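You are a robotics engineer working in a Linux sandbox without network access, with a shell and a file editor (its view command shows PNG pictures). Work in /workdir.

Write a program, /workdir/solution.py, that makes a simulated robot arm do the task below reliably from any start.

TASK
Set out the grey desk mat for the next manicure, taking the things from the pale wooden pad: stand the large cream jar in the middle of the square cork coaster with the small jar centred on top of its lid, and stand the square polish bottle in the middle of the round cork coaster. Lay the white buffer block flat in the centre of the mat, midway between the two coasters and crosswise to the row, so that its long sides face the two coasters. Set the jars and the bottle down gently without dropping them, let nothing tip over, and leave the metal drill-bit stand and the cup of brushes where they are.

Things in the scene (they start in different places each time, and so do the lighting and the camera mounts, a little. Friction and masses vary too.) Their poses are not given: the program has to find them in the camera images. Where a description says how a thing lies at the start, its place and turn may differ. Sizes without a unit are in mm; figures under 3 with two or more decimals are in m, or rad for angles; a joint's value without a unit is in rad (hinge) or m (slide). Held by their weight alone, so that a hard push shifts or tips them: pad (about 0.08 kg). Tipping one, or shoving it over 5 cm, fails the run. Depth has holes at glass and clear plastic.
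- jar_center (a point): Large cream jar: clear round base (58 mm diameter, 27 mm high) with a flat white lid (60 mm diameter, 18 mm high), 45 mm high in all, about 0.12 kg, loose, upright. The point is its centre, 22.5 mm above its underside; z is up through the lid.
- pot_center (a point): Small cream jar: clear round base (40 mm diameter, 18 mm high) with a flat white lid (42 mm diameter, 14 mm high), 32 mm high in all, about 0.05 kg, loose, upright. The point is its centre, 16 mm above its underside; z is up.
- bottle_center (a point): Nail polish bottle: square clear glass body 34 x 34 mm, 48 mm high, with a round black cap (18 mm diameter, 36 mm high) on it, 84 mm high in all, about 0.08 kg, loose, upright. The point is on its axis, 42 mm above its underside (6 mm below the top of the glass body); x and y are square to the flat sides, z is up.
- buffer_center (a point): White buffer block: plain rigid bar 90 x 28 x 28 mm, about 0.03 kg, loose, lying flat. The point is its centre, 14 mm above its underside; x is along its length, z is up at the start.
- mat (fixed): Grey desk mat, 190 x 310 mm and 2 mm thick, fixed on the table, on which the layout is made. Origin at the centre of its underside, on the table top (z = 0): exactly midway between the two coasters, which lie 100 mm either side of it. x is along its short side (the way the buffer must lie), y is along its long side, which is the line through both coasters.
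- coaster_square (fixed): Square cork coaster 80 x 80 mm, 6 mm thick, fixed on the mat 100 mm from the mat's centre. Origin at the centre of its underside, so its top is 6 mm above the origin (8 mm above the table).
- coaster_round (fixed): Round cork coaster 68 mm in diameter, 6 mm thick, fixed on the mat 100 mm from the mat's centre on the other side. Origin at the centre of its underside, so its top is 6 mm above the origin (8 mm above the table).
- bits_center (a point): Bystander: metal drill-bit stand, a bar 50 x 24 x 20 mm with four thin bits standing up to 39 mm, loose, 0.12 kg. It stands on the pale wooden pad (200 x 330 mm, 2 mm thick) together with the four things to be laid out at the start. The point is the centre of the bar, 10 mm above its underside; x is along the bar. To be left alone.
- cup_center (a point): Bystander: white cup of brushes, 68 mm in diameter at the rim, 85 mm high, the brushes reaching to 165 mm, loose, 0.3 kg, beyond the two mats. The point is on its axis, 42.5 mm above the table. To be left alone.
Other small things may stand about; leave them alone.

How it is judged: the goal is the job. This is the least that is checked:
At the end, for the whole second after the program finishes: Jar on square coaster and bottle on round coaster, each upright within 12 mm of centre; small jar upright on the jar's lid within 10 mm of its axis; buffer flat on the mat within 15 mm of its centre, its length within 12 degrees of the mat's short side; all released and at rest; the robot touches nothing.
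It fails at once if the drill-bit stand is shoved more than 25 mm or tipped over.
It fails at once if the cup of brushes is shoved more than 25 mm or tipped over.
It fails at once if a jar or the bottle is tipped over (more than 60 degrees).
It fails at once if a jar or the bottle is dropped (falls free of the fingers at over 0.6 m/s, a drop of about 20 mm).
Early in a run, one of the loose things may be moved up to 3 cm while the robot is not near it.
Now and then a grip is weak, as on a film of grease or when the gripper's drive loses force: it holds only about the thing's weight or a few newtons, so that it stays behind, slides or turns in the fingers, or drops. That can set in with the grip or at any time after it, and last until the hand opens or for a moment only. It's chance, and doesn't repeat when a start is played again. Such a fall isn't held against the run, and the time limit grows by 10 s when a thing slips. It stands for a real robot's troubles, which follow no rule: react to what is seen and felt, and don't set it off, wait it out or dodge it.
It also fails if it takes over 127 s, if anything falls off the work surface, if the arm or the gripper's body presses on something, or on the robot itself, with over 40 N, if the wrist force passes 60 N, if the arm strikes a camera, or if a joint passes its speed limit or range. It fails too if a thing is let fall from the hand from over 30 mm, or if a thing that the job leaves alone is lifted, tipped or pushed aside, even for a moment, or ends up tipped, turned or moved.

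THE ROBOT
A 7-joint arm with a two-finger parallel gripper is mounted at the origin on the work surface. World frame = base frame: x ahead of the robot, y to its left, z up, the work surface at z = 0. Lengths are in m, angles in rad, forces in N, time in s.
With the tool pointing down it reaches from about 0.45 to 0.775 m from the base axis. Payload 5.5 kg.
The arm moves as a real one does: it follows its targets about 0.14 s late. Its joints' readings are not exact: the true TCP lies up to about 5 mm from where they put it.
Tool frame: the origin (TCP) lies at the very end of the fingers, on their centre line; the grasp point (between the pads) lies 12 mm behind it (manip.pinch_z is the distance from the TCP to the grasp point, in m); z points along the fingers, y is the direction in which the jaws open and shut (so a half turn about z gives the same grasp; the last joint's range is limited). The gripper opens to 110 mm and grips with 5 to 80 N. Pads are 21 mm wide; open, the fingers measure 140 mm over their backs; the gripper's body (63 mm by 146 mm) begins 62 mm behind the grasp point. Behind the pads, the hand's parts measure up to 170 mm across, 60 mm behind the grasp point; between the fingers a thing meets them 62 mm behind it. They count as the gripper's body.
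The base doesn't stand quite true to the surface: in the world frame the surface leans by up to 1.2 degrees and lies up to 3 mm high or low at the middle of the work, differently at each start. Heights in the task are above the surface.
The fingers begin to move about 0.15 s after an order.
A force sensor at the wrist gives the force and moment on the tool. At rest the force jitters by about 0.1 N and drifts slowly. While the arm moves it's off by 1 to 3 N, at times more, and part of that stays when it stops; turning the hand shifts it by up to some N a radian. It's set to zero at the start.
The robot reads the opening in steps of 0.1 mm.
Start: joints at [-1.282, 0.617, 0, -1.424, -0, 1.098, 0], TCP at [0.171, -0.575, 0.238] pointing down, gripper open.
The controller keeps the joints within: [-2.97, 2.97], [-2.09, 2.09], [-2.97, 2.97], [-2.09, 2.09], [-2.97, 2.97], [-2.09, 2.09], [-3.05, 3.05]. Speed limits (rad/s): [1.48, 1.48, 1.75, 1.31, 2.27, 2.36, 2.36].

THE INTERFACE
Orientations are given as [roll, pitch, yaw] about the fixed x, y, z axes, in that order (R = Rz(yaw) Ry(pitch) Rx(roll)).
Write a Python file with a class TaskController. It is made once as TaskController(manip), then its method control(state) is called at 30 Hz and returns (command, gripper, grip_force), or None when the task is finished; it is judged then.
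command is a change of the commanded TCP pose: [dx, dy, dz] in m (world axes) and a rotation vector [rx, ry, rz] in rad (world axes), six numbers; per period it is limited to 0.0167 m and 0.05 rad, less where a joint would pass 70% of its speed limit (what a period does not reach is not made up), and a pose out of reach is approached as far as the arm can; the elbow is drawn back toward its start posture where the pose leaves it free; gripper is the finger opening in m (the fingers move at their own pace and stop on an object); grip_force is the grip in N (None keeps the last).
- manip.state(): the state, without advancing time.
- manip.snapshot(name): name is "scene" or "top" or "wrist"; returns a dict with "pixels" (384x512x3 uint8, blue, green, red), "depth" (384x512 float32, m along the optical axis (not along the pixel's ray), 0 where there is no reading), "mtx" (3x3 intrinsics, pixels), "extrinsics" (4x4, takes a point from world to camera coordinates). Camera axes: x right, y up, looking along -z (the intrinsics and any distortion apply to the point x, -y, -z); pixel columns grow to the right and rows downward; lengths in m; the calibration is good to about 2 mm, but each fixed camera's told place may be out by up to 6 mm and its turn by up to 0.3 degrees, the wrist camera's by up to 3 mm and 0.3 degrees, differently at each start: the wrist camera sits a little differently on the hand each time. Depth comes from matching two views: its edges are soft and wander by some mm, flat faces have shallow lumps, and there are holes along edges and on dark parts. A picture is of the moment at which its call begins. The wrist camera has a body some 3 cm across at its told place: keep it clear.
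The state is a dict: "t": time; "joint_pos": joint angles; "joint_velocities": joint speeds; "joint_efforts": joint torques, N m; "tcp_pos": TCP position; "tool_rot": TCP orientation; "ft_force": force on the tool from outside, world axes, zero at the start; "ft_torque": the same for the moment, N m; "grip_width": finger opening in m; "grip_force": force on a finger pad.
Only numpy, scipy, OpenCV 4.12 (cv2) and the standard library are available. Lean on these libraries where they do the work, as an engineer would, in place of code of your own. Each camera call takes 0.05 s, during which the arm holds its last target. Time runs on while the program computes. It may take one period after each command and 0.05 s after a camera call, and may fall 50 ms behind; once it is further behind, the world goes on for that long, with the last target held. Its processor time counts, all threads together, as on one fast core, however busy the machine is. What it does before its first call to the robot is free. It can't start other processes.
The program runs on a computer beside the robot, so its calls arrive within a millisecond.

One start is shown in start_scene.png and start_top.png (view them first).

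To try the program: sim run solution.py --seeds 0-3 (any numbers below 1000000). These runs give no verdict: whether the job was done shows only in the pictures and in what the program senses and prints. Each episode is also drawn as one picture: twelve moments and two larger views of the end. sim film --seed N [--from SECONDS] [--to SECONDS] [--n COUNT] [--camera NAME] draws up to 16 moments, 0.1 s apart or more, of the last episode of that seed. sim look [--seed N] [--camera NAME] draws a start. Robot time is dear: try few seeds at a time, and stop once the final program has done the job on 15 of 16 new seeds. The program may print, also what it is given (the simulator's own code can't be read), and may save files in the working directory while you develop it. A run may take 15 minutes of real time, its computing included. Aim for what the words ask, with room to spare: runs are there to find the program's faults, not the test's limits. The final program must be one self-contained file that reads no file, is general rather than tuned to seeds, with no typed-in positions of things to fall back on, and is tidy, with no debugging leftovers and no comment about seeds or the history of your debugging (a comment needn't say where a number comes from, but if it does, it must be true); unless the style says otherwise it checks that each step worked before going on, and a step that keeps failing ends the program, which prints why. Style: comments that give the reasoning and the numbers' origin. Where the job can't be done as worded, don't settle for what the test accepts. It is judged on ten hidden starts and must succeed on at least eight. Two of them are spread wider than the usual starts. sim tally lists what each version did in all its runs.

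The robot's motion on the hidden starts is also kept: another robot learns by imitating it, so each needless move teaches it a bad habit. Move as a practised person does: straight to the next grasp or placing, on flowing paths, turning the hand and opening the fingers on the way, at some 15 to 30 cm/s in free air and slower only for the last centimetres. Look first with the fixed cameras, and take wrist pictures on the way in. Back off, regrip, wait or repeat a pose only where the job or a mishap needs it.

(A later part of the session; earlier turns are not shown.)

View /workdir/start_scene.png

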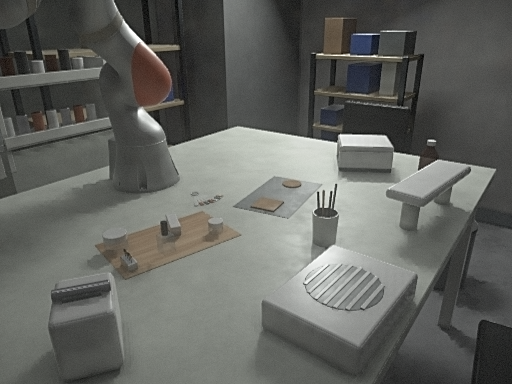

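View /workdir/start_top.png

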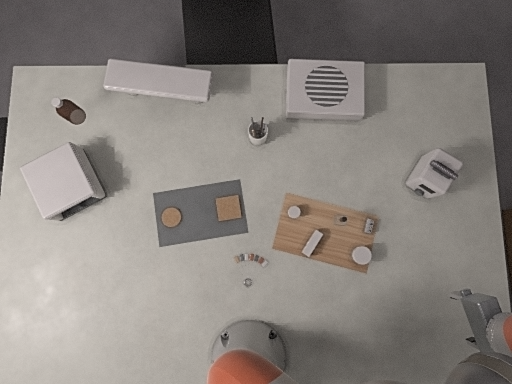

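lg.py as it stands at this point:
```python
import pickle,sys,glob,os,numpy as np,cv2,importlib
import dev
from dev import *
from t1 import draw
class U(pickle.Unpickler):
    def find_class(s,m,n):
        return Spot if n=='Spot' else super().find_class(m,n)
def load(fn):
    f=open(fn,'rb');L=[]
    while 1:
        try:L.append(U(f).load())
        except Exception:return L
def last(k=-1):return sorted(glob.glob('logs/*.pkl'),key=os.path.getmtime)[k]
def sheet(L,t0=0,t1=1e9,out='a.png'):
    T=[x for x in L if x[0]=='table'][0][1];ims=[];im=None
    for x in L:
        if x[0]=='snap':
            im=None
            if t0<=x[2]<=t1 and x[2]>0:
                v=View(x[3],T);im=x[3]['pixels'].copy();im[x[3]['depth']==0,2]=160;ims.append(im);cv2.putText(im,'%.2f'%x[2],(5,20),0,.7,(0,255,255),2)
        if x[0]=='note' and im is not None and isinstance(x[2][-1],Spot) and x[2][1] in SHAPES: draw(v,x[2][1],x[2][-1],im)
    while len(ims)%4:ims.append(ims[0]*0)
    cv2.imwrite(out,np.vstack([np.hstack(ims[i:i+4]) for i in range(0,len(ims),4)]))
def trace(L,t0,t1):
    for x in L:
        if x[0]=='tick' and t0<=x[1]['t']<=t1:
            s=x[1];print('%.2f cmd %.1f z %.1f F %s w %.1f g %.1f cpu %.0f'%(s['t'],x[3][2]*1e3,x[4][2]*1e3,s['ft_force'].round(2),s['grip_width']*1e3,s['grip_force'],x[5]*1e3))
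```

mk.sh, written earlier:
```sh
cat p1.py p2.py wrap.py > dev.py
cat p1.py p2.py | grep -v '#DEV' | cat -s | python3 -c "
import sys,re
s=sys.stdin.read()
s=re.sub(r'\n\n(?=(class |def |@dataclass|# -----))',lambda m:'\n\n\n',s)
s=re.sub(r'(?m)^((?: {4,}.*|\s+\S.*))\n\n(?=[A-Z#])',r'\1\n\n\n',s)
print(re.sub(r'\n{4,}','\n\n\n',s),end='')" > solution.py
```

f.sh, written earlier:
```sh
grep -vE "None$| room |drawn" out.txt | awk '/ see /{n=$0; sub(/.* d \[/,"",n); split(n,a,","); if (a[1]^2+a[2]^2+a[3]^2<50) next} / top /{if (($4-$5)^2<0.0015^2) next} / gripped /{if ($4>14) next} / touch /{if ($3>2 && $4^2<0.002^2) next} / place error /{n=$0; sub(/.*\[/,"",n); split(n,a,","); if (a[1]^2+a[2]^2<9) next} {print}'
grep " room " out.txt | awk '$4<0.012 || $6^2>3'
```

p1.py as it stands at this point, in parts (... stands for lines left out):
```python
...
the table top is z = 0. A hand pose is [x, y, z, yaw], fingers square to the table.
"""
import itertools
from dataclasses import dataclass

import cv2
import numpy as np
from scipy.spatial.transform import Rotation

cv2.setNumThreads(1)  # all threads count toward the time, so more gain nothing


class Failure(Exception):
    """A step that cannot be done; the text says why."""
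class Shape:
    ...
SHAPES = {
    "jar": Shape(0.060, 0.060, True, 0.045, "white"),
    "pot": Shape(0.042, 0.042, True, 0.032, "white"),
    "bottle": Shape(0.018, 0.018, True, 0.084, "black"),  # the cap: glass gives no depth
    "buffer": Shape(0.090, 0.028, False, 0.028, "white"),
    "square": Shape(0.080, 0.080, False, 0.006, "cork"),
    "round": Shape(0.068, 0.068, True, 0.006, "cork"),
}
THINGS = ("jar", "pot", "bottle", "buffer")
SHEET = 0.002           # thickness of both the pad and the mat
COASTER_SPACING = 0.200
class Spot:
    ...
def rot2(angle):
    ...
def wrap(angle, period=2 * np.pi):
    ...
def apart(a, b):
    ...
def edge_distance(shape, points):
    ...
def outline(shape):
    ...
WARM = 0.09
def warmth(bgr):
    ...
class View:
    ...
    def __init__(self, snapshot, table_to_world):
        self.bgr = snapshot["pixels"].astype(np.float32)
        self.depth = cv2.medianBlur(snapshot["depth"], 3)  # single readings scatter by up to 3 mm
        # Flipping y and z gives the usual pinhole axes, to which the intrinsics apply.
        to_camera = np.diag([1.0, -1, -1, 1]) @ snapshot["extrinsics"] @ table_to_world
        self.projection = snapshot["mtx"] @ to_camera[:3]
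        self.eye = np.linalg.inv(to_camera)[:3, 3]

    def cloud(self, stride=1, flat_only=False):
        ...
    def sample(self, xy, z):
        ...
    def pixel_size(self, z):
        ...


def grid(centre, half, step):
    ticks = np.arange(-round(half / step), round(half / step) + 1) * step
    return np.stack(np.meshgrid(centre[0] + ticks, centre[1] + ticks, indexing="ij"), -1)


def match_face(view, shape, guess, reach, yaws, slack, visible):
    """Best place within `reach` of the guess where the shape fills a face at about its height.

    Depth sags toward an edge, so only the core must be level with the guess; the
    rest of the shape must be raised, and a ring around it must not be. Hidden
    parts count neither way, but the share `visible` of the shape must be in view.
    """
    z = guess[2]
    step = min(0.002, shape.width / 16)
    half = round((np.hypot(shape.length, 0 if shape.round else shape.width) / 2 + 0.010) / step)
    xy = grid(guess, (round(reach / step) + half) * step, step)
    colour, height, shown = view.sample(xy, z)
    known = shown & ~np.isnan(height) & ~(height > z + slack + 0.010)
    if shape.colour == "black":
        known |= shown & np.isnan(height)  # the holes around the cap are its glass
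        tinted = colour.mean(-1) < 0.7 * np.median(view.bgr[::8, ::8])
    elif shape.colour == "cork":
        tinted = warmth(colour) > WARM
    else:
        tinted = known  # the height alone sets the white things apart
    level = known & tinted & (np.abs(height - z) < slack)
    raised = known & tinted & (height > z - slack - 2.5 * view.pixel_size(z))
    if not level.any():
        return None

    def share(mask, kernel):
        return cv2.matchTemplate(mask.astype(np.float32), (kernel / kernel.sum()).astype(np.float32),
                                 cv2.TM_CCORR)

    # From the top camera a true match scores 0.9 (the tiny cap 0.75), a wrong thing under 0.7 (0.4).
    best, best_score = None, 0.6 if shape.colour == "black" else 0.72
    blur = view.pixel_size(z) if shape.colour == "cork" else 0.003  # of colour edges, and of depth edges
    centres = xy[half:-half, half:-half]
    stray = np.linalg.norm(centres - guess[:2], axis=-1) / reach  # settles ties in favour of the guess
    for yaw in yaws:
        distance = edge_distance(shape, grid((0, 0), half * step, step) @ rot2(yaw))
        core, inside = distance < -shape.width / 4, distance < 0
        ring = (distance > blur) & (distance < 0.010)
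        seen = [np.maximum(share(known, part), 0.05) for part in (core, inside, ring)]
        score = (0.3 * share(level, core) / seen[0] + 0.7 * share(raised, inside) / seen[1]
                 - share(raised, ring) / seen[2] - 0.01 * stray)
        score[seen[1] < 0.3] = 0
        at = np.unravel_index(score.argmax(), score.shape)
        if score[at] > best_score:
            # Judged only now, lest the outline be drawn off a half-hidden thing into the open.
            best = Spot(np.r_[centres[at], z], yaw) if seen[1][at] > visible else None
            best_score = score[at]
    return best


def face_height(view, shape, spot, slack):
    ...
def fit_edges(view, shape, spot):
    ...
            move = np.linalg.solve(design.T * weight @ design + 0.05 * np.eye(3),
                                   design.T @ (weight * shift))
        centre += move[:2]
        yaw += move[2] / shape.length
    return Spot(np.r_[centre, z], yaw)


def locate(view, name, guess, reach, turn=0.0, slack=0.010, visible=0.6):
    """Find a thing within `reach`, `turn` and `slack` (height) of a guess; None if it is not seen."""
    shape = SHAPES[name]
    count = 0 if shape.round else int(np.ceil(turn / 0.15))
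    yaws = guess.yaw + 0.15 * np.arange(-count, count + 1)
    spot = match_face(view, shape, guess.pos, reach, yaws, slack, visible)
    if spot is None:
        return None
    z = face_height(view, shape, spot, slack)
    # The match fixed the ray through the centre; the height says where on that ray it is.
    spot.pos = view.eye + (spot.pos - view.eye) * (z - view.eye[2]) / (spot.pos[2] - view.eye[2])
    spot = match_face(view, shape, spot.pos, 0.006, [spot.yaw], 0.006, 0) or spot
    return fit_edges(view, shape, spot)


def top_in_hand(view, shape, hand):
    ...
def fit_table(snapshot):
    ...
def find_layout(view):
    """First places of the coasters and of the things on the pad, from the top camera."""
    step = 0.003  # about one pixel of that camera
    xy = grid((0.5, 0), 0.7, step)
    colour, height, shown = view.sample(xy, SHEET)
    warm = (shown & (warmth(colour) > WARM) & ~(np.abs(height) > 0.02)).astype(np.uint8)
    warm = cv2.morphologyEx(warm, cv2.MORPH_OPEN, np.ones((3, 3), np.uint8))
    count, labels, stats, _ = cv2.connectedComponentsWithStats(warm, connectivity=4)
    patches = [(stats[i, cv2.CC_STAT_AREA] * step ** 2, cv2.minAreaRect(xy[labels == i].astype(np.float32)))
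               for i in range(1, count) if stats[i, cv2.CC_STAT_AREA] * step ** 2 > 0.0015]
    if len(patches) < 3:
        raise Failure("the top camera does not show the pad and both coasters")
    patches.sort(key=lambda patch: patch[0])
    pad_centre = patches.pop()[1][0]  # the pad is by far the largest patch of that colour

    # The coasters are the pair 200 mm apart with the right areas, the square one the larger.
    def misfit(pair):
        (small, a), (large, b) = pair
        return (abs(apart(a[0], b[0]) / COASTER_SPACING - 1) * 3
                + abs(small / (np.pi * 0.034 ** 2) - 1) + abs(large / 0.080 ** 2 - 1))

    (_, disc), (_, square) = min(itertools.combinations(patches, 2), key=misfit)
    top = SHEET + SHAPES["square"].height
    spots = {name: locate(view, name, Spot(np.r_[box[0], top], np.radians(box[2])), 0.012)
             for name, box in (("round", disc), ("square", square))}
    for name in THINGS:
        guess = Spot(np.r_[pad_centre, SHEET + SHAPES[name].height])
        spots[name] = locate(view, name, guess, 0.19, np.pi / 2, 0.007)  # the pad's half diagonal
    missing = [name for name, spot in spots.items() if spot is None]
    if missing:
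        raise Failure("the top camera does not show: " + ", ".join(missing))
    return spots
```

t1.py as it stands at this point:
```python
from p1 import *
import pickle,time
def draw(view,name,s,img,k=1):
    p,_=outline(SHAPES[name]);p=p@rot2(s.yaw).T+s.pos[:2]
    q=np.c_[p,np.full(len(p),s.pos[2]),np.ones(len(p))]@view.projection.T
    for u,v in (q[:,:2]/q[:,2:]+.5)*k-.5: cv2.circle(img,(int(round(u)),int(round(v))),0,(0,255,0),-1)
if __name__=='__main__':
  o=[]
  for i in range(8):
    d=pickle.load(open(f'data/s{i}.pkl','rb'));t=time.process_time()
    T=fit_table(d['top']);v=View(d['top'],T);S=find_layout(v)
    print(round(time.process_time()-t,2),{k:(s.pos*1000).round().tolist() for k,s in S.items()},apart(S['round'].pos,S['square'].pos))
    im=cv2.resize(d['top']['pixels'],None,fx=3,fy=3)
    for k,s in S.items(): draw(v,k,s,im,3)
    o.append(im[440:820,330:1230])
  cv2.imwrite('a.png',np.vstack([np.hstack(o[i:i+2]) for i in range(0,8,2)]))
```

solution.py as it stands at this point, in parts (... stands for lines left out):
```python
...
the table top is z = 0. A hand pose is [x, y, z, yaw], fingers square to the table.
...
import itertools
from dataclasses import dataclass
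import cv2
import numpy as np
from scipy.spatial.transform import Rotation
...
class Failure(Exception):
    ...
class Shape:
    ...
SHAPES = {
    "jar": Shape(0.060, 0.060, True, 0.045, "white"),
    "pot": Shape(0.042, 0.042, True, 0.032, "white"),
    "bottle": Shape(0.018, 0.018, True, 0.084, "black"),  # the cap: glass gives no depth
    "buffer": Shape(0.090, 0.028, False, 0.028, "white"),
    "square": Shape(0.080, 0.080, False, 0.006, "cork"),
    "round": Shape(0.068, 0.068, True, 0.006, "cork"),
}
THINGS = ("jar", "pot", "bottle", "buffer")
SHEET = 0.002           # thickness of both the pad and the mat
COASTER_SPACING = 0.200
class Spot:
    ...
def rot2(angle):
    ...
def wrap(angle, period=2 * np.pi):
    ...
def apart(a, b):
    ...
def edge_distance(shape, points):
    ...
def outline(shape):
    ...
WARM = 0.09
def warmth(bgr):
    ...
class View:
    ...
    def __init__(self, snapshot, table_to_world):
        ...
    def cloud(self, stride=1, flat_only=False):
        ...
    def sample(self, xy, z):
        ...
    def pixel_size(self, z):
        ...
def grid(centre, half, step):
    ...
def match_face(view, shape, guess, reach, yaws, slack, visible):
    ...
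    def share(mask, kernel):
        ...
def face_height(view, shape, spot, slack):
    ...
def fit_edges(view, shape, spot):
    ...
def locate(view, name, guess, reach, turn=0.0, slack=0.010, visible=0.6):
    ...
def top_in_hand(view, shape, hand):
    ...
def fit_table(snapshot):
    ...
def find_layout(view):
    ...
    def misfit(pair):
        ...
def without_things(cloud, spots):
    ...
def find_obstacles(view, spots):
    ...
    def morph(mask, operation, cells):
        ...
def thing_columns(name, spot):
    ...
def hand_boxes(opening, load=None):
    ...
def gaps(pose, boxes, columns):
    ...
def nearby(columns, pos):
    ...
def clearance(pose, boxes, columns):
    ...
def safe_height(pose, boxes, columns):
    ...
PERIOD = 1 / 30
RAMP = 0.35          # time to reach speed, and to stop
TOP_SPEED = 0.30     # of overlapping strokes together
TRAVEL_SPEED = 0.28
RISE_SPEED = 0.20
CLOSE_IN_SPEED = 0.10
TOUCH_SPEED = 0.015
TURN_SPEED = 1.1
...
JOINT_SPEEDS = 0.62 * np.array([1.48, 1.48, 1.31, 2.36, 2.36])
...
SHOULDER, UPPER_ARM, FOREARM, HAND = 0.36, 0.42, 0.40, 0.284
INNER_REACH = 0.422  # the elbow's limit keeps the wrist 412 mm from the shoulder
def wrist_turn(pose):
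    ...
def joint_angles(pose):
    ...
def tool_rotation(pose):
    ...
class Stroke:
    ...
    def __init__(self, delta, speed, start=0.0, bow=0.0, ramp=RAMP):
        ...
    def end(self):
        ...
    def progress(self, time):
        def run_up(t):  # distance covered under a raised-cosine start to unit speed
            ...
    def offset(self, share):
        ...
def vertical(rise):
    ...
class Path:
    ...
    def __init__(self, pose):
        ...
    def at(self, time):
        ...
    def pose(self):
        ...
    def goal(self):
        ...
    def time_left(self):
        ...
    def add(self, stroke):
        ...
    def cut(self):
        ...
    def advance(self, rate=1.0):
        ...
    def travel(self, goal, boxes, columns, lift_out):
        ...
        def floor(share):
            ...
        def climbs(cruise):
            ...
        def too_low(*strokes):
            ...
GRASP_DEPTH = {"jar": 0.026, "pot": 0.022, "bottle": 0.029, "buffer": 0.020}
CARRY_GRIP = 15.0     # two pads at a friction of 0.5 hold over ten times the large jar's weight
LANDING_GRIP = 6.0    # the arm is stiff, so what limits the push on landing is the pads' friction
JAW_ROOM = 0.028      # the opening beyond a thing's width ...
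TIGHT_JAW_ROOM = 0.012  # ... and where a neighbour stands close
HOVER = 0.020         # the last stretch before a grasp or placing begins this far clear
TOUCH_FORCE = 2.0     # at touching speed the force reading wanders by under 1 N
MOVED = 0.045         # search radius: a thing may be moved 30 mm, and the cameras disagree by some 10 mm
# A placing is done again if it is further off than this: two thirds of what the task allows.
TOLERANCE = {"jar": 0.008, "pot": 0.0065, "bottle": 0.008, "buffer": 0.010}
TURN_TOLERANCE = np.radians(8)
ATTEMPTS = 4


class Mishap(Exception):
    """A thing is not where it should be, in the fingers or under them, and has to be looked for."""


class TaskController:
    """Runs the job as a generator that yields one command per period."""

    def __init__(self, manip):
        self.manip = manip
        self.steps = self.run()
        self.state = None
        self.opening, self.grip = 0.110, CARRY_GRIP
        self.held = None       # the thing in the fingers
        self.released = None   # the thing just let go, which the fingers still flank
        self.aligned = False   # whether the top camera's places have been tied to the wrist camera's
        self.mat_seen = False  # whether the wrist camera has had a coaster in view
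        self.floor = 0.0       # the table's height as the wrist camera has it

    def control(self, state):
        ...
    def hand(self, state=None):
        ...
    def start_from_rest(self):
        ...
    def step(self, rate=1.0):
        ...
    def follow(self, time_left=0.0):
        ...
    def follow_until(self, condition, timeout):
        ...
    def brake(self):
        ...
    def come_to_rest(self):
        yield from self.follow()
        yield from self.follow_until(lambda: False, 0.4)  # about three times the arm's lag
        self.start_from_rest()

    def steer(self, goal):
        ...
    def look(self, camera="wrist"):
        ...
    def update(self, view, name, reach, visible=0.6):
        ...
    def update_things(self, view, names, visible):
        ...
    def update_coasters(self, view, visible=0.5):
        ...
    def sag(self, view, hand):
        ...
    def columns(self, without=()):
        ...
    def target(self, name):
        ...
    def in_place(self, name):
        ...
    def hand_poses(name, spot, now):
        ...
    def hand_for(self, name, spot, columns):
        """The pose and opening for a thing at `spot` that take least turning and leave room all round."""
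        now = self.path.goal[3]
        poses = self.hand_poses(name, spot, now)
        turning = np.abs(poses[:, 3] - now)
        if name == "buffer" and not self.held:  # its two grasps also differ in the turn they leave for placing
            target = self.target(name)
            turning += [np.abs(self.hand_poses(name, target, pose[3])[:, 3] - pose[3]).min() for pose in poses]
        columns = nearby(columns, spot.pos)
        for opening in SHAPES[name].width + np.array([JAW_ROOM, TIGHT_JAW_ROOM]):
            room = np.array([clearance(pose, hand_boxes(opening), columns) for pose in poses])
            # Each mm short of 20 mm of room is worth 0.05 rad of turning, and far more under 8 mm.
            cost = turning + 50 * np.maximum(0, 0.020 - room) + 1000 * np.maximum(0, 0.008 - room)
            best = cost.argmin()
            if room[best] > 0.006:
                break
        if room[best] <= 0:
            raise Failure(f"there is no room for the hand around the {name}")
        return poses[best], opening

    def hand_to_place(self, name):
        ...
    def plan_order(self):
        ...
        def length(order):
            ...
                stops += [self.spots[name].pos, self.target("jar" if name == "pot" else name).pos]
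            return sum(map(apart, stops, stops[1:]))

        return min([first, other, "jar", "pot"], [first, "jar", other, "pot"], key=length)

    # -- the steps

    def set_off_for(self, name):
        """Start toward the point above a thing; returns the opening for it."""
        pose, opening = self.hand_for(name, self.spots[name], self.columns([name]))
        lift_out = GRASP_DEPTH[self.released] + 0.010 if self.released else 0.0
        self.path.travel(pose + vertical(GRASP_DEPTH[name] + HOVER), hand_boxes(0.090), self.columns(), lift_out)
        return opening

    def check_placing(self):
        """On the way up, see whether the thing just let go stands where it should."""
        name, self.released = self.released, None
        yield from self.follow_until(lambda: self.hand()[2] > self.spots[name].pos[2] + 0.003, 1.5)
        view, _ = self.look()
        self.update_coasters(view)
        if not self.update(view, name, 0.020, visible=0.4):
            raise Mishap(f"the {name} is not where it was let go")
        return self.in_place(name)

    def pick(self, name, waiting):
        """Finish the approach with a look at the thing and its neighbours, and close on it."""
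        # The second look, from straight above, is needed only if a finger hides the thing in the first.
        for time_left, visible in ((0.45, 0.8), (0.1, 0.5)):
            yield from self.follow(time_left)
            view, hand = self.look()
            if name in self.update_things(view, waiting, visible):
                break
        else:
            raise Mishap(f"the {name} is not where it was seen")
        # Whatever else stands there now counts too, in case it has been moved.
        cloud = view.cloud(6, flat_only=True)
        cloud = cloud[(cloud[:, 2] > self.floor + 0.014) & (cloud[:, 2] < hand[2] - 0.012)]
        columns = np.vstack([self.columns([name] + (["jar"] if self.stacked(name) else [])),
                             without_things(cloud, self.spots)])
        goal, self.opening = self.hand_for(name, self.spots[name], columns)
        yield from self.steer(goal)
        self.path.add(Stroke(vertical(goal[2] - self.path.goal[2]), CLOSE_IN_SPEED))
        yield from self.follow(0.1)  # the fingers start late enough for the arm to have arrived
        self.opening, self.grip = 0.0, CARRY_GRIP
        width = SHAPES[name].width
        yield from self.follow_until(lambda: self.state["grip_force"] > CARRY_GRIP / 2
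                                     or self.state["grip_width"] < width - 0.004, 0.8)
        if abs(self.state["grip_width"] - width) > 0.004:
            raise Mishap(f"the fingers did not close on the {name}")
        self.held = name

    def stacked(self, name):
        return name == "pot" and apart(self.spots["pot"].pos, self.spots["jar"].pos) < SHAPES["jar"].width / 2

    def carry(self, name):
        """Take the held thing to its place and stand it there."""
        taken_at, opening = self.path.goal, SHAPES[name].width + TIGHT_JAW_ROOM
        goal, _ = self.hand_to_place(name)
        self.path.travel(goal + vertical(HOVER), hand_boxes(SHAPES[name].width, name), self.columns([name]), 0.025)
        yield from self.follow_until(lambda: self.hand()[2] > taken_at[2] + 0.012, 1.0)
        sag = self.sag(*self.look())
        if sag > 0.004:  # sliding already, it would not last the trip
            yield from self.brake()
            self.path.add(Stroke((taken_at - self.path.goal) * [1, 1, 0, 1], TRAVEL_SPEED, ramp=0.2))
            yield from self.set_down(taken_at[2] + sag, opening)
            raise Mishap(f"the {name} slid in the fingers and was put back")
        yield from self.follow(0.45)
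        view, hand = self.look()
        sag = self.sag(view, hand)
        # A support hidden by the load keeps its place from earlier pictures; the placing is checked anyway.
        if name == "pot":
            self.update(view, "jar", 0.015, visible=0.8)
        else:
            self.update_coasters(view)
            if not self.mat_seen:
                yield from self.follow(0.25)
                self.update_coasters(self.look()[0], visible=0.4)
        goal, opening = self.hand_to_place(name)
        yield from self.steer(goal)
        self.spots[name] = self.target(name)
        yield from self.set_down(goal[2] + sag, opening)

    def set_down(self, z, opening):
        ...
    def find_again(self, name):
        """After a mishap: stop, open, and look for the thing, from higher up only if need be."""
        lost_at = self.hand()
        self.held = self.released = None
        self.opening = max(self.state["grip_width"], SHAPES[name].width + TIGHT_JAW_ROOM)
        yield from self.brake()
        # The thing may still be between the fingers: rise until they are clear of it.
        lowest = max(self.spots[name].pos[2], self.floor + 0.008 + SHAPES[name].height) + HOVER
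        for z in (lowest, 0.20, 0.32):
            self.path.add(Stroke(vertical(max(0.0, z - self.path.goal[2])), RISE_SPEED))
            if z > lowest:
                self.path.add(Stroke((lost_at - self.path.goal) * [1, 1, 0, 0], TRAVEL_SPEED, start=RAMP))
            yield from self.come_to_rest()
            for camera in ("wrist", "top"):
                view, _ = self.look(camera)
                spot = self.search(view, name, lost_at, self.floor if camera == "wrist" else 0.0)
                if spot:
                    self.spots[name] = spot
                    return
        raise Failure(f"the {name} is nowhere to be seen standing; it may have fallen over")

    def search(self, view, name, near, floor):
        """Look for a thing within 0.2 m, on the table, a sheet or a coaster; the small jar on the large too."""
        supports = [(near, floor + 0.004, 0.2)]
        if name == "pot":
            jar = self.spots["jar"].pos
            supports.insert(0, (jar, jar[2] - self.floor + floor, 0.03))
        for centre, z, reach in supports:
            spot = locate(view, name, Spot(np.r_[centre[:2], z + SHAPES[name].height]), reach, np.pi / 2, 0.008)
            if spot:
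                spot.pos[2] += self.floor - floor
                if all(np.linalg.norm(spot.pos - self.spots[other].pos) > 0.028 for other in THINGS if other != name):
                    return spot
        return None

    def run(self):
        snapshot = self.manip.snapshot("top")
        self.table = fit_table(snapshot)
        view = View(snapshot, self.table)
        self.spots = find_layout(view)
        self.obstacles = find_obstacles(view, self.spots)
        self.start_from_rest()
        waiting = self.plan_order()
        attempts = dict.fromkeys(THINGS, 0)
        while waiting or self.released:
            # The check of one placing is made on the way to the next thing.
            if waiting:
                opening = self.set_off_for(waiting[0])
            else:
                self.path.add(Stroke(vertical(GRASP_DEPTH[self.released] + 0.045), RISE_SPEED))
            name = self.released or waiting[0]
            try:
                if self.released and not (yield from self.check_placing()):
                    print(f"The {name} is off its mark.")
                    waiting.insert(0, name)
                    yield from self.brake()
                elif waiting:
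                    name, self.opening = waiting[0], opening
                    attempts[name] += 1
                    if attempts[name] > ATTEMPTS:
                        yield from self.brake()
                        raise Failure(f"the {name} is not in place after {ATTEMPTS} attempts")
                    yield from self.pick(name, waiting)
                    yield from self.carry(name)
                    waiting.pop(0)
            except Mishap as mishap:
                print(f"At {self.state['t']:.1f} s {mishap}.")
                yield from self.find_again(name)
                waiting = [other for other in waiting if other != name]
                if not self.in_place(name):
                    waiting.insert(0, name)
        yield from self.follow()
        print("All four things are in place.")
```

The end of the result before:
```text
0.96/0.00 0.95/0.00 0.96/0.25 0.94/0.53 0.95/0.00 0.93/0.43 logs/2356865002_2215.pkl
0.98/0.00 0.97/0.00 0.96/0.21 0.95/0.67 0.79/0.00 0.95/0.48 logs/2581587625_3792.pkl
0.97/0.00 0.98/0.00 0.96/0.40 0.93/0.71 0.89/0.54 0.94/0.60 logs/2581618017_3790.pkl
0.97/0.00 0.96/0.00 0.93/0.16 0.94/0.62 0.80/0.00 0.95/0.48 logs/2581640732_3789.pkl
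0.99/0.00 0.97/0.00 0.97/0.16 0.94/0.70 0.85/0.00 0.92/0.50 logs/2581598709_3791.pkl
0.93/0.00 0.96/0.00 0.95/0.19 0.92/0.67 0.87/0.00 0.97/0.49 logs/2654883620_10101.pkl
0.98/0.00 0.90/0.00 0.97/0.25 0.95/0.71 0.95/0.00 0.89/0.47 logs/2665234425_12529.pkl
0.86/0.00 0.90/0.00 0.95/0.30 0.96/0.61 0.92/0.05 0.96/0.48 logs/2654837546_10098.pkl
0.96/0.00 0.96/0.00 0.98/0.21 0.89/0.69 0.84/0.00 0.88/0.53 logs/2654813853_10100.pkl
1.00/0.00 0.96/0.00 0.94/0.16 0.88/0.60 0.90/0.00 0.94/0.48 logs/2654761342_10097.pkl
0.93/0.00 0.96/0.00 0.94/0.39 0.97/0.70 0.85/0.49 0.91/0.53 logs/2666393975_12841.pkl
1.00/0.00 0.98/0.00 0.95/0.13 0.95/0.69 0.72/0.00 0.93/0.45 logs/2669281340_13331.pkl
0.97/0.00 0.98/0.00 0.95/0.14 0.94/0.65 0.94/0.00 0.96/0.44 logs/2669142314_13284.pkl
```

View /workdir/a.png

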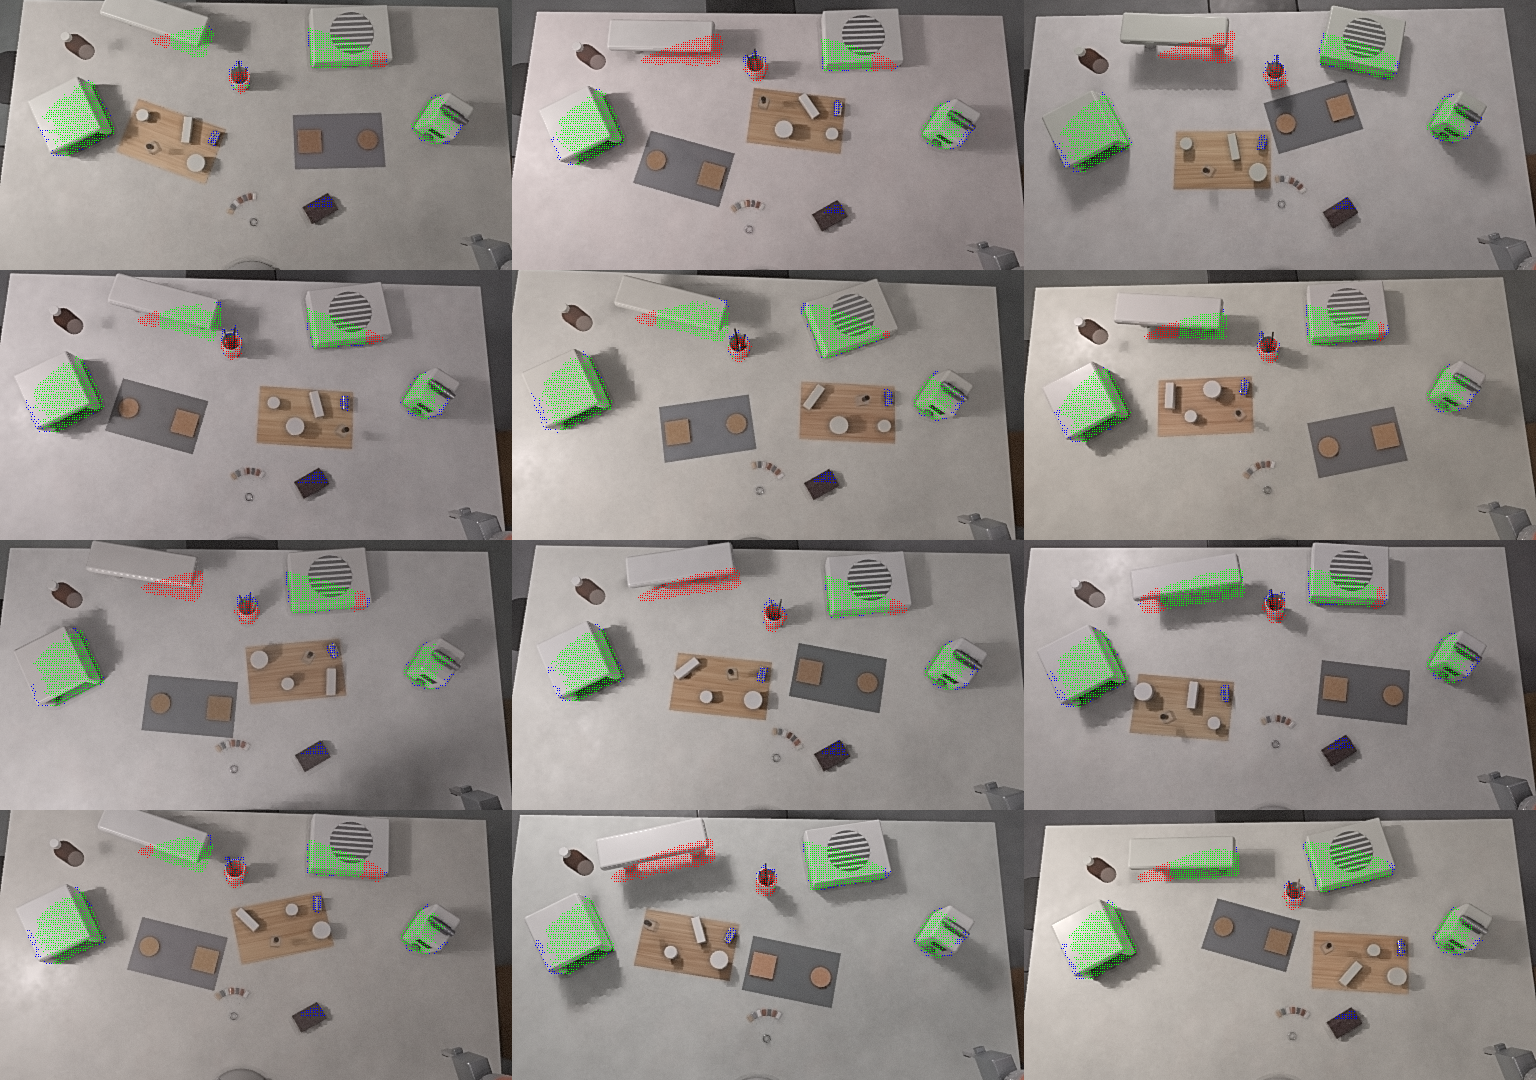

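```bash
cd /workdir; python3 - <<'E'
from lg import *
s=pickle.load(open('data/s8.pkl','rb'))['top']
src=open('p1.py').read().replace("        at = np.unr","        if shape.length==.08 and slack>.0065:print(score.max(),seen[1].max())\n        at = np.unr")
for a,b in (("cv2.medianBlur(snapshot[\"depth\"], 3)","snapshot['depth']"),("blur = view.pixel_size(z) if","blur = 0 if")):
    g={};exec(src.replace(a,b),g)
    try:g['find_layout'](g['View'](s,fit_table(s)))
    except Exception as e:print(e)
E
python3 - <<'E'
def rep(s,a,b):
    assert s.count(a)==1,a
    return s.replace(a,b)
s=open('p1.py').read()
s=rep(s,"def match_face(view, shape, guess, reach, yaws, slack, visible):","def match_face(view, shape, guess, reach, yaws, slack, visible=0.0, allowed=None, lenient=False):")
s=rep(s,'''must be in view.
''','''must be in view.
    `allowed` narrows down where the centre may be; `lenient` is for a thing known to be there.
''')
s=rep(s,'''    # From the top camera a true match scores 0.9 (the tiny cap 0.75), a wrong thing under 0.7 (0.4).
    best, best_score = None, 0.6 if shape.colour == "black" else 0.72
''','''    # From the top camera a true match scores 0.85 or more and a wrong thing up to 0.7;
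    # for the cap, only five pixels across, the figures are 0.7 and 0.55.
    best, best_score = None, (0.6 if shape.colour == "black" else 0.74) - 0.2 * lenient
''')
s=rep(s,'''    for yaw in yaws:
''','''    barred = ~allowed(centres) if allowed else False
    for yaw in yaws:
''')
s=rep(s,"score[seen[1] < 0.3] = 0","score[(seen[1] < 0.3) | barred] = 0")
s=rep(s,"slack=0.010, visible=0.6):","slack=0.010, visible=0.6, **options):")
s=rep(s,"yaws, slack, visible)\n","yaws, slack, visible, **options)\n")
s=rep(s,"[spot.yaw], 0.006, 0)","[spot.yaw], 0.006)")
s=rep(s,'''    pad_centre = patches.pop()[1][0]  # the pad is by far the largest patch of that colour
''','''    _, (pad_centre, pad_size, pad_angle) = patches.pop()  # by far the largest patch of that colour

    def on_pad(points):
        own = (points - pad_centre) @ rot2(np.radians(pad_angle))
        return (np.abs(own) < np.array(pad_size) / 2 + 0.015).all(-1)
''')
s=rep(s,"np.radians(box[2])), 0.012)","np.radians(box[2])), 0.012, lenient=True)")
s=rep(s,'''        spots[name] = locate(view, name, guess, 0.19, np.pi / 2, 0.007)  # the pad's half diagonal''','''        reach = 0.2  # the pad's half diagonal
        spots[name] = locate(view, name, guess, reach, np.pi / 2, 0.007, allowed=on_pad, lenient=True)''')
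open('p1.py','w').write(s)
s=open('p2.py').read()
a=s.index("        for centre, z, reach in supports");b=s.index("    def run(self)")
s=s[:a]+'''        for centre, z, reach, others in supports:
            def free(points):  # lest part of another thing be taken for it
                return ~cKDTree(others[:, :2]).query(points, distance_upper_bound=0.012)[0].__lt__(1)

            guess = Spot(np.r_[centre[:2], z + SHAPES[name].height])
            spot = locate(view, name, guess, reach, np.pi / 2, 0.008, allowed=free)
            if spot:
                spot.pos[2] += self.floor - floor
                return spot
        return None

'''+s[b:]
a=s.index("        supports = [(near");b=s.index("            guess = Spot(np.r_[centre")
s=s[:a]+'''        def free(points):  # lest part of something else be taken for it
            return cKDTree(self.columns([name])[:, :2]).query(points, distance_upper_bound=0.016)[0] > 0.015

        supports = [(near, floor + 0.004, 0.2, free)]
        if name == "pot":
            jar = self.spots["jar"].pos
            supports.insert(0, (jar, jar[2] - self.floor + floor, 0.03, None))
        for centre, z, reach, allowed in supports:
'''+s[b:].replace("allowed=free)","allowed=allowed)")
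open('p2.py','w').write(s)
s=open('p1.py').read()
s=rep(s,"from scipy.spatial.transform","from scipy.spatial import cKDTree\nfrom scipy.spatial.transform")
open('p1.py','w').write(s)
E
cat > inj.py <<'E'

_Dev = TaskController
class TaskController(_Dev):
    """Lets go of each thing once, DELAY[name] s after it is gripped."""
    done = None
    def control(s, st):
        r = super().control(st)
        if s.done is None: s.done = {}
        if r is not None and s.held and s.held in DELAY:
            t0 = s.done.setdefault(s.held, st['t']) + DELAY[s.held]
            if t0 <= st['t'] < t0 + 0.35: r = (r[0], SHAPES[s.held].width + 0.002, r[2])
        return r
E
sh mk.sh; python3 t1.py | cut -c1-60 | head -2
(cat dev.py; echo "DELAY=dict(buffer=0,jar=0,pot=0,bottle=0)"; cat inj.py) > injA.py
(cat dev.py; echo "DELAY=dict(buffer=1.0,jar=1.0,pot=1.0,bottle=1.0)"; cat inj.py) > injB.py
sim run injA.py --seeds 8 > out.txt; sim run injB.py --seeds 9-10 >> out.txt; sh f.sh; grep -E "search|drawn" out.txt
```

```text
0.9038964494069417 0.99999994
0.6885251998901367 0.99999994
the top camera does not show: square
0.35 {'round': [532.0, -390.0, 5.0], 'square': [521.0, -191.
0.15 {'round': [544.0, 406.0, 8.0], 'square': [495.0, 211.0,
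seed 8: ran (45.69 s, 0.31 s of it while the program computed)
  peaks (forces smoothed over 0.04 s; joint_speed as a share of its limit): {'wrist_N': 11.1, 'joint_speed': 0.52}
  printed:
    /workdir/logs/2771442862_20948.pkl
    4.12 top buffer 0.0078 0.0200
    At 4.4 s the buffer slipped out of the fingers.
    5.74 search buffer wrist [584.9, -195.8, 24.5]@-35
    5.74 place error buffer [112.9, -359.6, 0.0] -45.1356
    10.96 touch 0.3755 -0.0035 -0.0040
    15.12 top bottle 0.0141 0.0290
    At 15.4 s the bottle slipped out of the fingers.
    16.71 search bottle wrist [576.2, -357.5, 80.2]@-0
    16.71 place error bottle [87.9, -422.9, -7.6] -0.0000
    25.01 top jar 0.0098 0.0260
    At 25.3 s the jar slipped out of the fingers.
    26.62 search jar wrist [488.3, -272.4, 41.6]@-0
    26.62 place error jar [34.8, -536.6, -4.9] -0.0000
    36.09 top pot 0.0059 0.0220
    At 36.3 s the pot slipped out of the fingers.
    37.71 search pot wrist [491.2, -431.5, 28.2]@-0
    37.71 place error pot [37.2, -694.2, -51.8] -0.0000
    All four things are in place.
1 run
seed 9: ran (9.77 s, 0.3 s of it while the program computed)
  peaks (forces smoothed over 0.04 s; joint_speed as a share of its limit): {'wrist_N': 3.3, 'joint_speed': 0.51}
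  printed:
    /workdir/logs/2796676412_24225.pkl
    4.35 see buffer [605.3, 347.6, 34.1]@-1 d [-3.6, -9.8, 1.0, -16.3]
    At 7.0 s the buffer slipped out of the fingers.
    8.32 search buffer wrist [557.2, 141.7, 33.4]@-6
    8.32 place error buffer [125.1, 436.2, -0.4] -15.1090
seed 10: ran (22.6 s, 0.3 s of it while the program computed)
  peaks (forces smoothed over 0.04 s; joint_speed as a share of its limit): {'wrist_N': 11.7, 'joint_speed': 0.53}
  printed:
    /workdir/logs/2796683849_24226.pkl
    At 5.9 s the buffer slipped out of the fingers.
    7.28 search buffer wrist [550.5, 146.9, 31.8]@22
    7.28 place error buffer [53.5, -87.0, 4.0] 33.6351
    At 16.7 s the jar slipped out of the fingers.
    Stopped at 21.2 s: the jar is nowhere to be seen standing; it may have fallen over.
2 run
    8.32 room buffer 0.0000 0.0400 -0.1770
    0.00 room buffer 0.0295 0.0560 2.0965
    5.74 search buffer wrist [584.9, -195.8, 24.5]@-35
    16.71 search bottle wrist [576.2, -357.5, 80.2]@-0
    26.62 search jar wrist [488.3, -272.4, 41.6]@-0
    37.71 search pot wrist [491.2, -431.5, 28.2]@-0
seed 8 drawn, picture: /workdir/pics/film_22_8.png
    8.32 search buffer wrist [557.2, 141.7, 33.4]@-6
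    7.28 search buffer wrist [550.5, 146.9, 31.8]@22
    18.03 search jar wrist None
    18.03 search jar top None
    19.60 search jar wrist None
    19.60 search jar top None
    21.20 search jar wrist None
    21.20 search jar top None
seed 9 drawn, picture: /workdir/pics/film_24_9.png
seed 10 drawn, picture: /workdir/pics/film_24_10.png
```

```bash
cd /workdir; python3 -c "
from lg import *
sheet(load('logs/2796676412_24225.pkl'),7,30,'a.png');sheet(load('logs/2796683849_24226.pkl'),14,30,'b.png')
cv2.imwrite('a.png',np.vstack([cv2.imread('a.png'),cv2.imread('b.png')]))"; sim film --seed 10 --from 16.2 --to 17.7 --n 16
```

View /workdir/a.png

```text
picture: /workdir/pics/part_0_10.png
```

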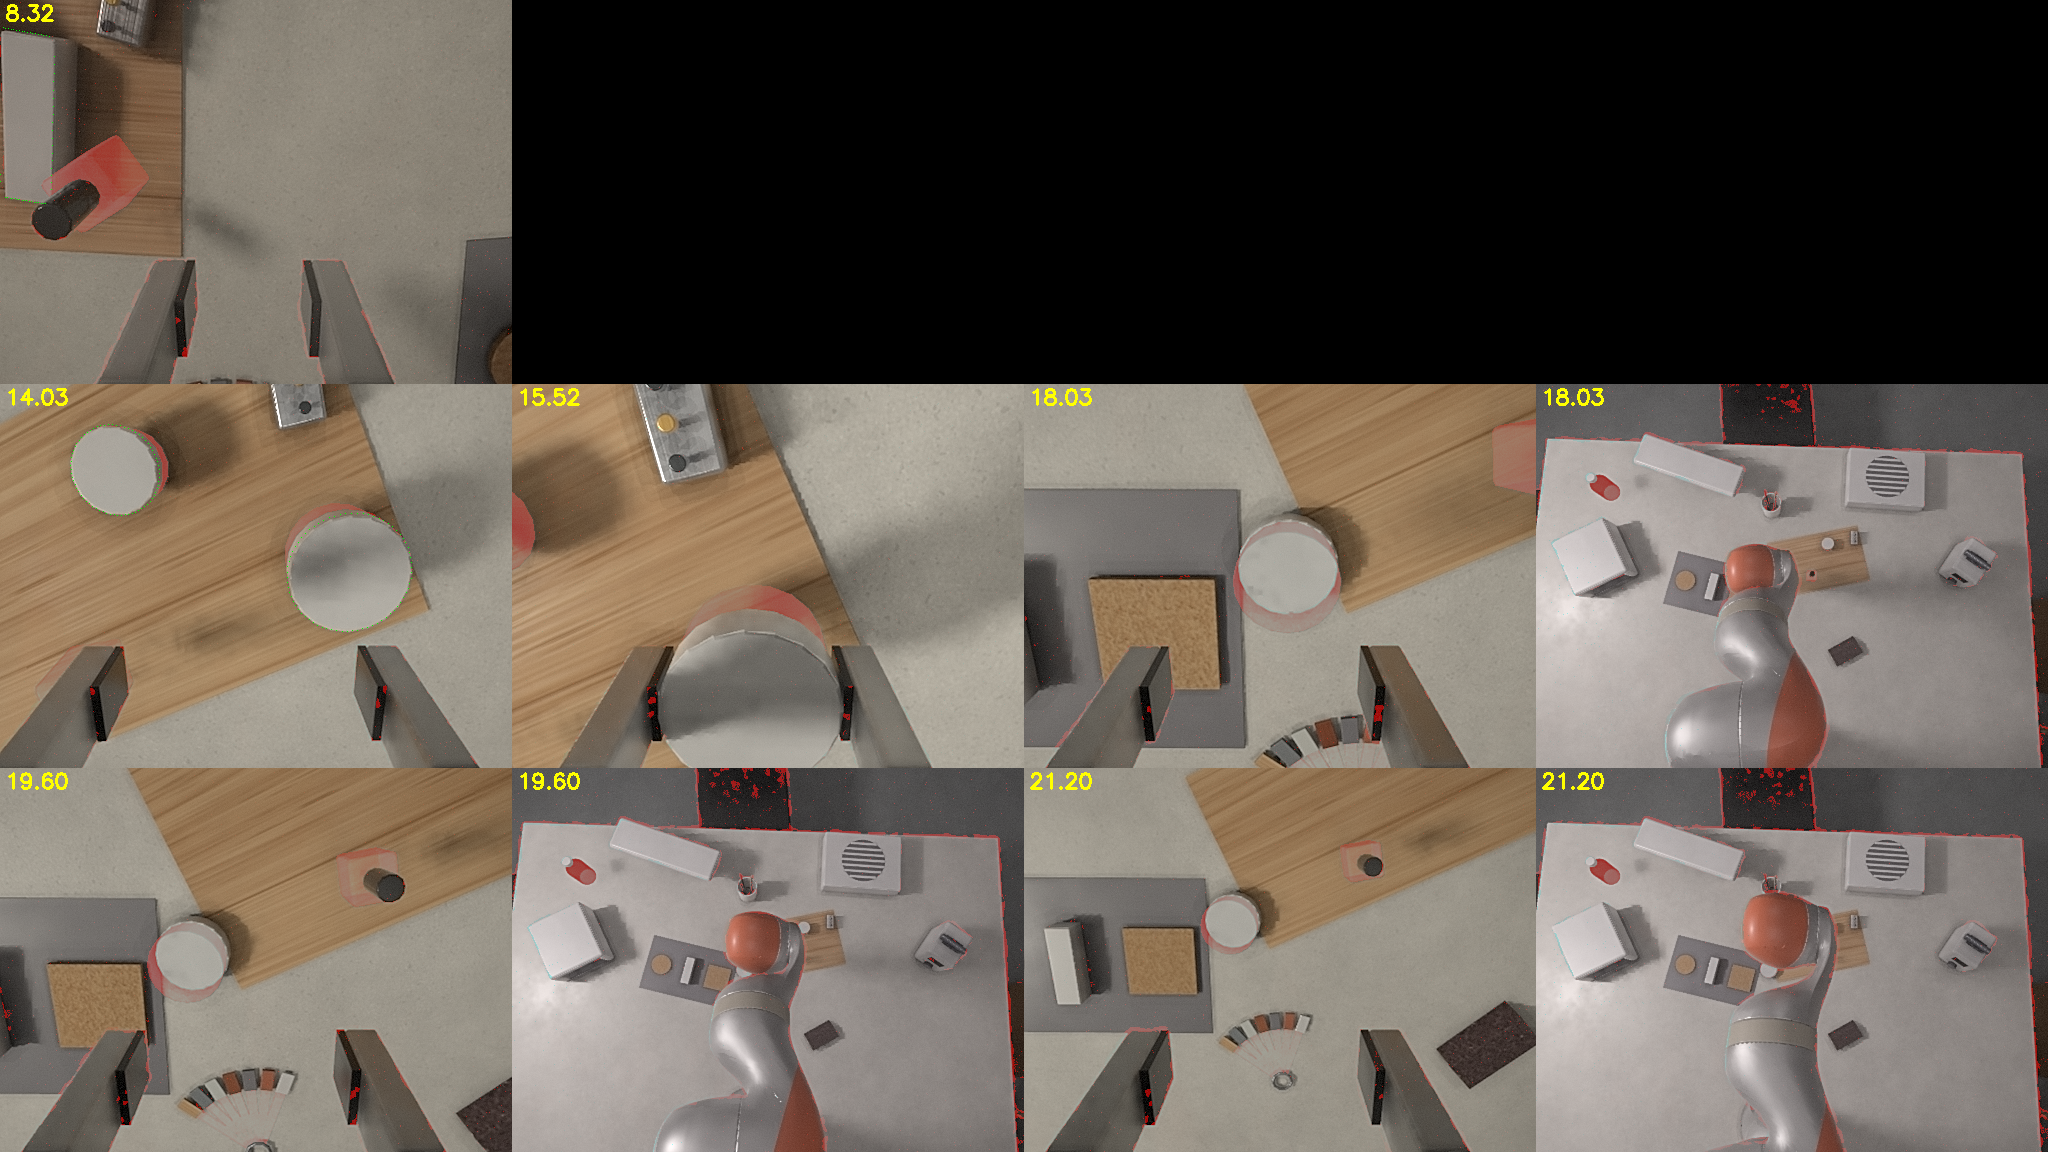

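```bash
cd /workdir; python3 - <<'E'
def rep(s,a,b):
    assert s.count(a)==1,a
    return s.replace(a,b)
s=open('p2.py').read()
s=rep(s,'''class Mishap(''','''class NoRoom(Failure):
    """The hand does not fit around a thing."""


class Mishap(''')
s=rep(s,'raise Failure(f"there is no room','raise NoRoom(f"there is no room')
s=rep(s,'''        yield from self.follow_until(lambda: False, 0.4)  # about three times the arm's lag
''','''        for _ in range(12):  # 0.4 s, about three times the arm's lag
            yield from self.step()
''')
a=s.index("    def set_off_for");b=s.index("        lift_out = GRASP_DEPTH[self.released]")
s=s[:a]+'''    def columns_around(self, name):
        """What the hand must avoid when it takes a thing: all but the thing and what it stands on."""
        stacked = name == "pot" and apart(self.spots["pot"].pos, self.spots["jar"].pos) < SHAPES["jar"].width / 2
        return self.columns([name, "jar"] if stacked else [name])

    def set_off(self):
        """Start toward the next thing and return the opening for it. One that is hemmed in waits its turn."""
        for name in self.waiting:
            if name == "pot" and "jar" in self.waiting:
                continue
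            try:
                pose, opening = self.hand_for(name, self.spots[name], self.columns_around(name))
                break
            except NoRoom:
                pass
        else:
            raise NoRoom("there is no room for the hand around the " + ", ".join(self.waiting))
        self.take_next(name)
'''+s[b:]
s=rep(s,'''    def check_placing''','''    def take_next(self, name):
        self.waiting = [name] + [other for other in self.waiting if other != name]

    def check_placing''')
s=rep(s,"def pick(self, name, waiting):","def pick(self, name):")
s=rep(s,"update_things(view, waiting, visible)","update_things(view, self.waiting, visible)")
s=rep(s,'''        columns = np.vstack([self.columns([name] + (["jar"] if self.stacked(name) else [])),
                             without_things(cloud, self.spots)])
        goal, self.opening = self.hand_for(name, self.spots[name], columns)
''','''        columns = np.vstack([self.columns_around(name), without_things(cloud, self.spots)])
        try:
            goal, self.opening = self.hand_for(name, self.spots[name], columns)
        except NoRoom as no_room:
            raise Mishap(str(no_room)) from None
''')
a=s.index("    def stacked(");b=s.index("    def carry(")
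s=s[:a]+s[b:]
s=rep(s,'''                view, _ = self.look(camera)
''','''                view, _ = self.look(camera)
                if camera == "wrist":  # in falling it may have pushed another
                    for other in self.update_things(view, [other for other in THINGS if other != name], 0.8):
                        if other not in self.waiting and not self.in_place(other):
                            self.waiting.append(other)
''')
a=s.index("        waiting = self.plan_order()")
s=s[:a]+'''        self.waiting = self.plan_order()
        attempts = dict.fromkeys(THINGS, 0)
        while self.waiting or self.released:
            # The check of one placing is made on the way to the next thing.
            if self.waiting:
                opening = self.set_off()
            else:
                self.path.add(Stroke(vertical(GRASP_DEPTH[self.released] + 0.045), RISE_SPEED))
            name = self.released
            try:
                if name and not (yield from self.check_placing()):
                    print(f"At {self.state['t']:.1f} s the {name} is off its mark.")
                    self.take_next(name)
                    yield from self.brake()
                elif self.waiting:
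                    name, self.opening = self.waiting[0], opening
                    attempts[name] += 1
                    if attempts[name] > ATTEMPTS:
                        raise Failure(f"the {name} is not in place after {ATTEMPTS} attempts")
                    yield from self.pick(name)
                    yield from self.carry(name)
                    self.waiting.remove(name)
            except Mishap as mishap:
                print(f"At {self.state['t']:.1f} s {mishap}.")
                yield from self.find_again(name)
                self.take_next(name)
                if self.in_place(name):  # it may have fallen just where it belongs
                    self.waiting.remove(name)
        yield from self.follow()
        print("All four things are in place.")
'''
s=rep(s,'''        self.held = None       #''','''        self.waiting = []      # the things still to be placed, in order
        self.held = None       #''')
open('p2.py','w').write(s)
E
sh mk.sh
(cat dev.py; echo "DELAY=dict(buffer=1.0)"; cat inj.py) > injA.py
(cat dev.py; echo "DELAY=dict(pot=0.8,bottle=0.8)"; cat inj.py) > injB.py
(cat dev.py; cat <<'E'

_Dev = TaskController
class TaskController(_Dev):
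    """All things 30 mm from where first seen; a slide of the jar; pot and buffer set down 11 mm off."""
    def plan_order(s):
        for n, a in zip(THINGS, (0.3, 2.0, 3.9, 5.0)): s.spots[n].pos[:2] += 0.03*np.array([np.cos(a), np.sin(a)])
        s.once = {'jar', 'pot', 'buffer'}
        return super().plan_order()
    def sag(s, v, h):
        r = super().sag(v, h)
        if s.held == 'jar' and 'jar' in s.once: s.once.remove('jar'); return 0.0045
        return r
    def steer(s, g):
        if s.held in s.once: s.once.remove(s.held); g = g + [0.011, 0, 0, 0] if s.held == 'pot' else g + [0.014, 0, 0, 0]
        return super().steer(g)
E
) > injC.py
(sim run injA.py --seeds 9; sim run injB.py --seeds 13; sim run injC.py --seeds 14) > out.txt; sh f.sh; grep -E "drawn" out.txt
```

```text
seed 9: ran (37.13 s, 0.33 s of it while the program computed)
  peaks (forces smoothed over 0.04 s; joint_speed as a share of its limit): {'wrist_N': 11.32, 'joint_speed': 0.54}
  printed:
    /workdir/logs/2859042191_27041.pkl
    4.36 see buffer [605.3, 347.6, 34.0]@-1 d [-3.7, -9.8, 1.0, -17.7]
    At 7.0 s the buffer slipped out of the fingers.
    8.29 search buffer wrist [558.1, 141.1, 33.4]@-7
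    8.29 place error buffer [126.0, 435.6, -0.4] -16.2581
    21.38 place error bottle [-0.2, -3.1, -0.4] 0.0000
    All four things are in place.
1 run
seed 13: ran (27.63 s, 0.2 s of it while the program computed)
  peaks (forces smoothed over 0.04 s; joint_speed as a share of its limit): {'wrist_N': 10.67, 'joint_speed': 0.39}
  printed:
    /workdir/logs/2880326672_29550.pkl
    4.65 see buffer [428.2, 436.3, 22.3]@45 d [-4.0, -7.9, 3.8, 3.4]
    4.65 see jar [498.9, 306.6, 40.3]@-0 d [-4.2, -6.9, 2.3, -0.0]
    8.58 see square [539.5, -177.3, 1.2]@82 d [-6.8, -3.3, 2.9, -17.4]
    At 21.8 s the bottle slipped out of the fingers.
    24.67 place error jar [-1.6, -3.2, 0.2] 0.0000
    26.23 place error jar [-2.3, -4.8, 0.2] 0.0000
    26.23 place error buffer [-1.0, -4.6, 0.7] 0.2141
    Stopped at 26.2 s: the bottle is nowhere to be seen standing; it may have fallen over.
1 run
seed 14: ran (46.22 s, 0.2 s of it while the program computed)
  peaks (forces smoothed over 0.04 s; joint_speed as a share of its limit): {'wrist_N': 11.63, 'joint_speed': 0.62}
  printed:
    /workdir/logs/2894146754_30966.pkl
    3.15 see buffer [613.6, -4.7, 21.6]@56 d [-9.1, 18.7, 2.5, -4.1]
    7.60 see buffer [471.6, -132.1, 21.9]@192 d [14.2, 1.4, -0.7, -3.7]
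    7.60 place error buffer [15.2, 1.4, -0.3] 0.5300
    At 7.6 s the buffer is off its mark.
    13.25 see jar [575.0, 137.9, 38.8]@-0 d [-27.9, -17.3, 1.4, -0.0]
    16.38 touch 0.0022 -0.0036 -0.0040
    At 16.6 s the jar slid in the fingers and was put back.
    17.65 search jar wrist [574.3, 138.8, 39.0]@-0
    17.65 place error jar [138.0, 176.5, -5.9] -0.0000
    23.77 see bottle [642.0, 243.0, 75.4]@-0 d [21.7, 11.5, 0.4, -0.0]
    25.45 top bottle 0.0223 0.0290
    26.93 touch 0.1828 -0.0036 -0.0040
    At 27.1 s the bottle slid in the fingers and was put back.
    28.23 search bottle wrist [645.6, 247.1, 77.9]@0
    28.23 place error bottle [169.7, 477.6, -7.0] -0.0000
    35.58 see pot [691.0, 86.2, 25.3]@0 d [12.8, -36.8, 1.7, 0.0]
    40.17 see pot [445.8, -35.0, 77.0]@192 d [10.7, 2.0, -0.2, 0.0]
    40.17 place error pot [10.7, 2.0, -0.2] 0.0000
    At 40.2 s the pot is off its mark.
    All four things are in place.
1 run
    8.29 room buffer 0.0000 0.0400 -0.1964
    14.31 room buffer 0.0000 0.0400 -0.5524
    23.71 room buffer 0.0033 0.0400 0.2768
    25.89 room buffer 0.0052 0.0400 0.0000
    0.00 room buffer 0.0276 0.0560 2.0718
    11.57 room jar 0.0074 0.0880 0.5236
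seed 9 drawn, picture: /workdir/pics/film_25_9.png
seed 13 drawn, picture: /workdir/pics/film_26_13.png
seed 14 drawn, picture: /workdir/pics/film_27_14.png
```

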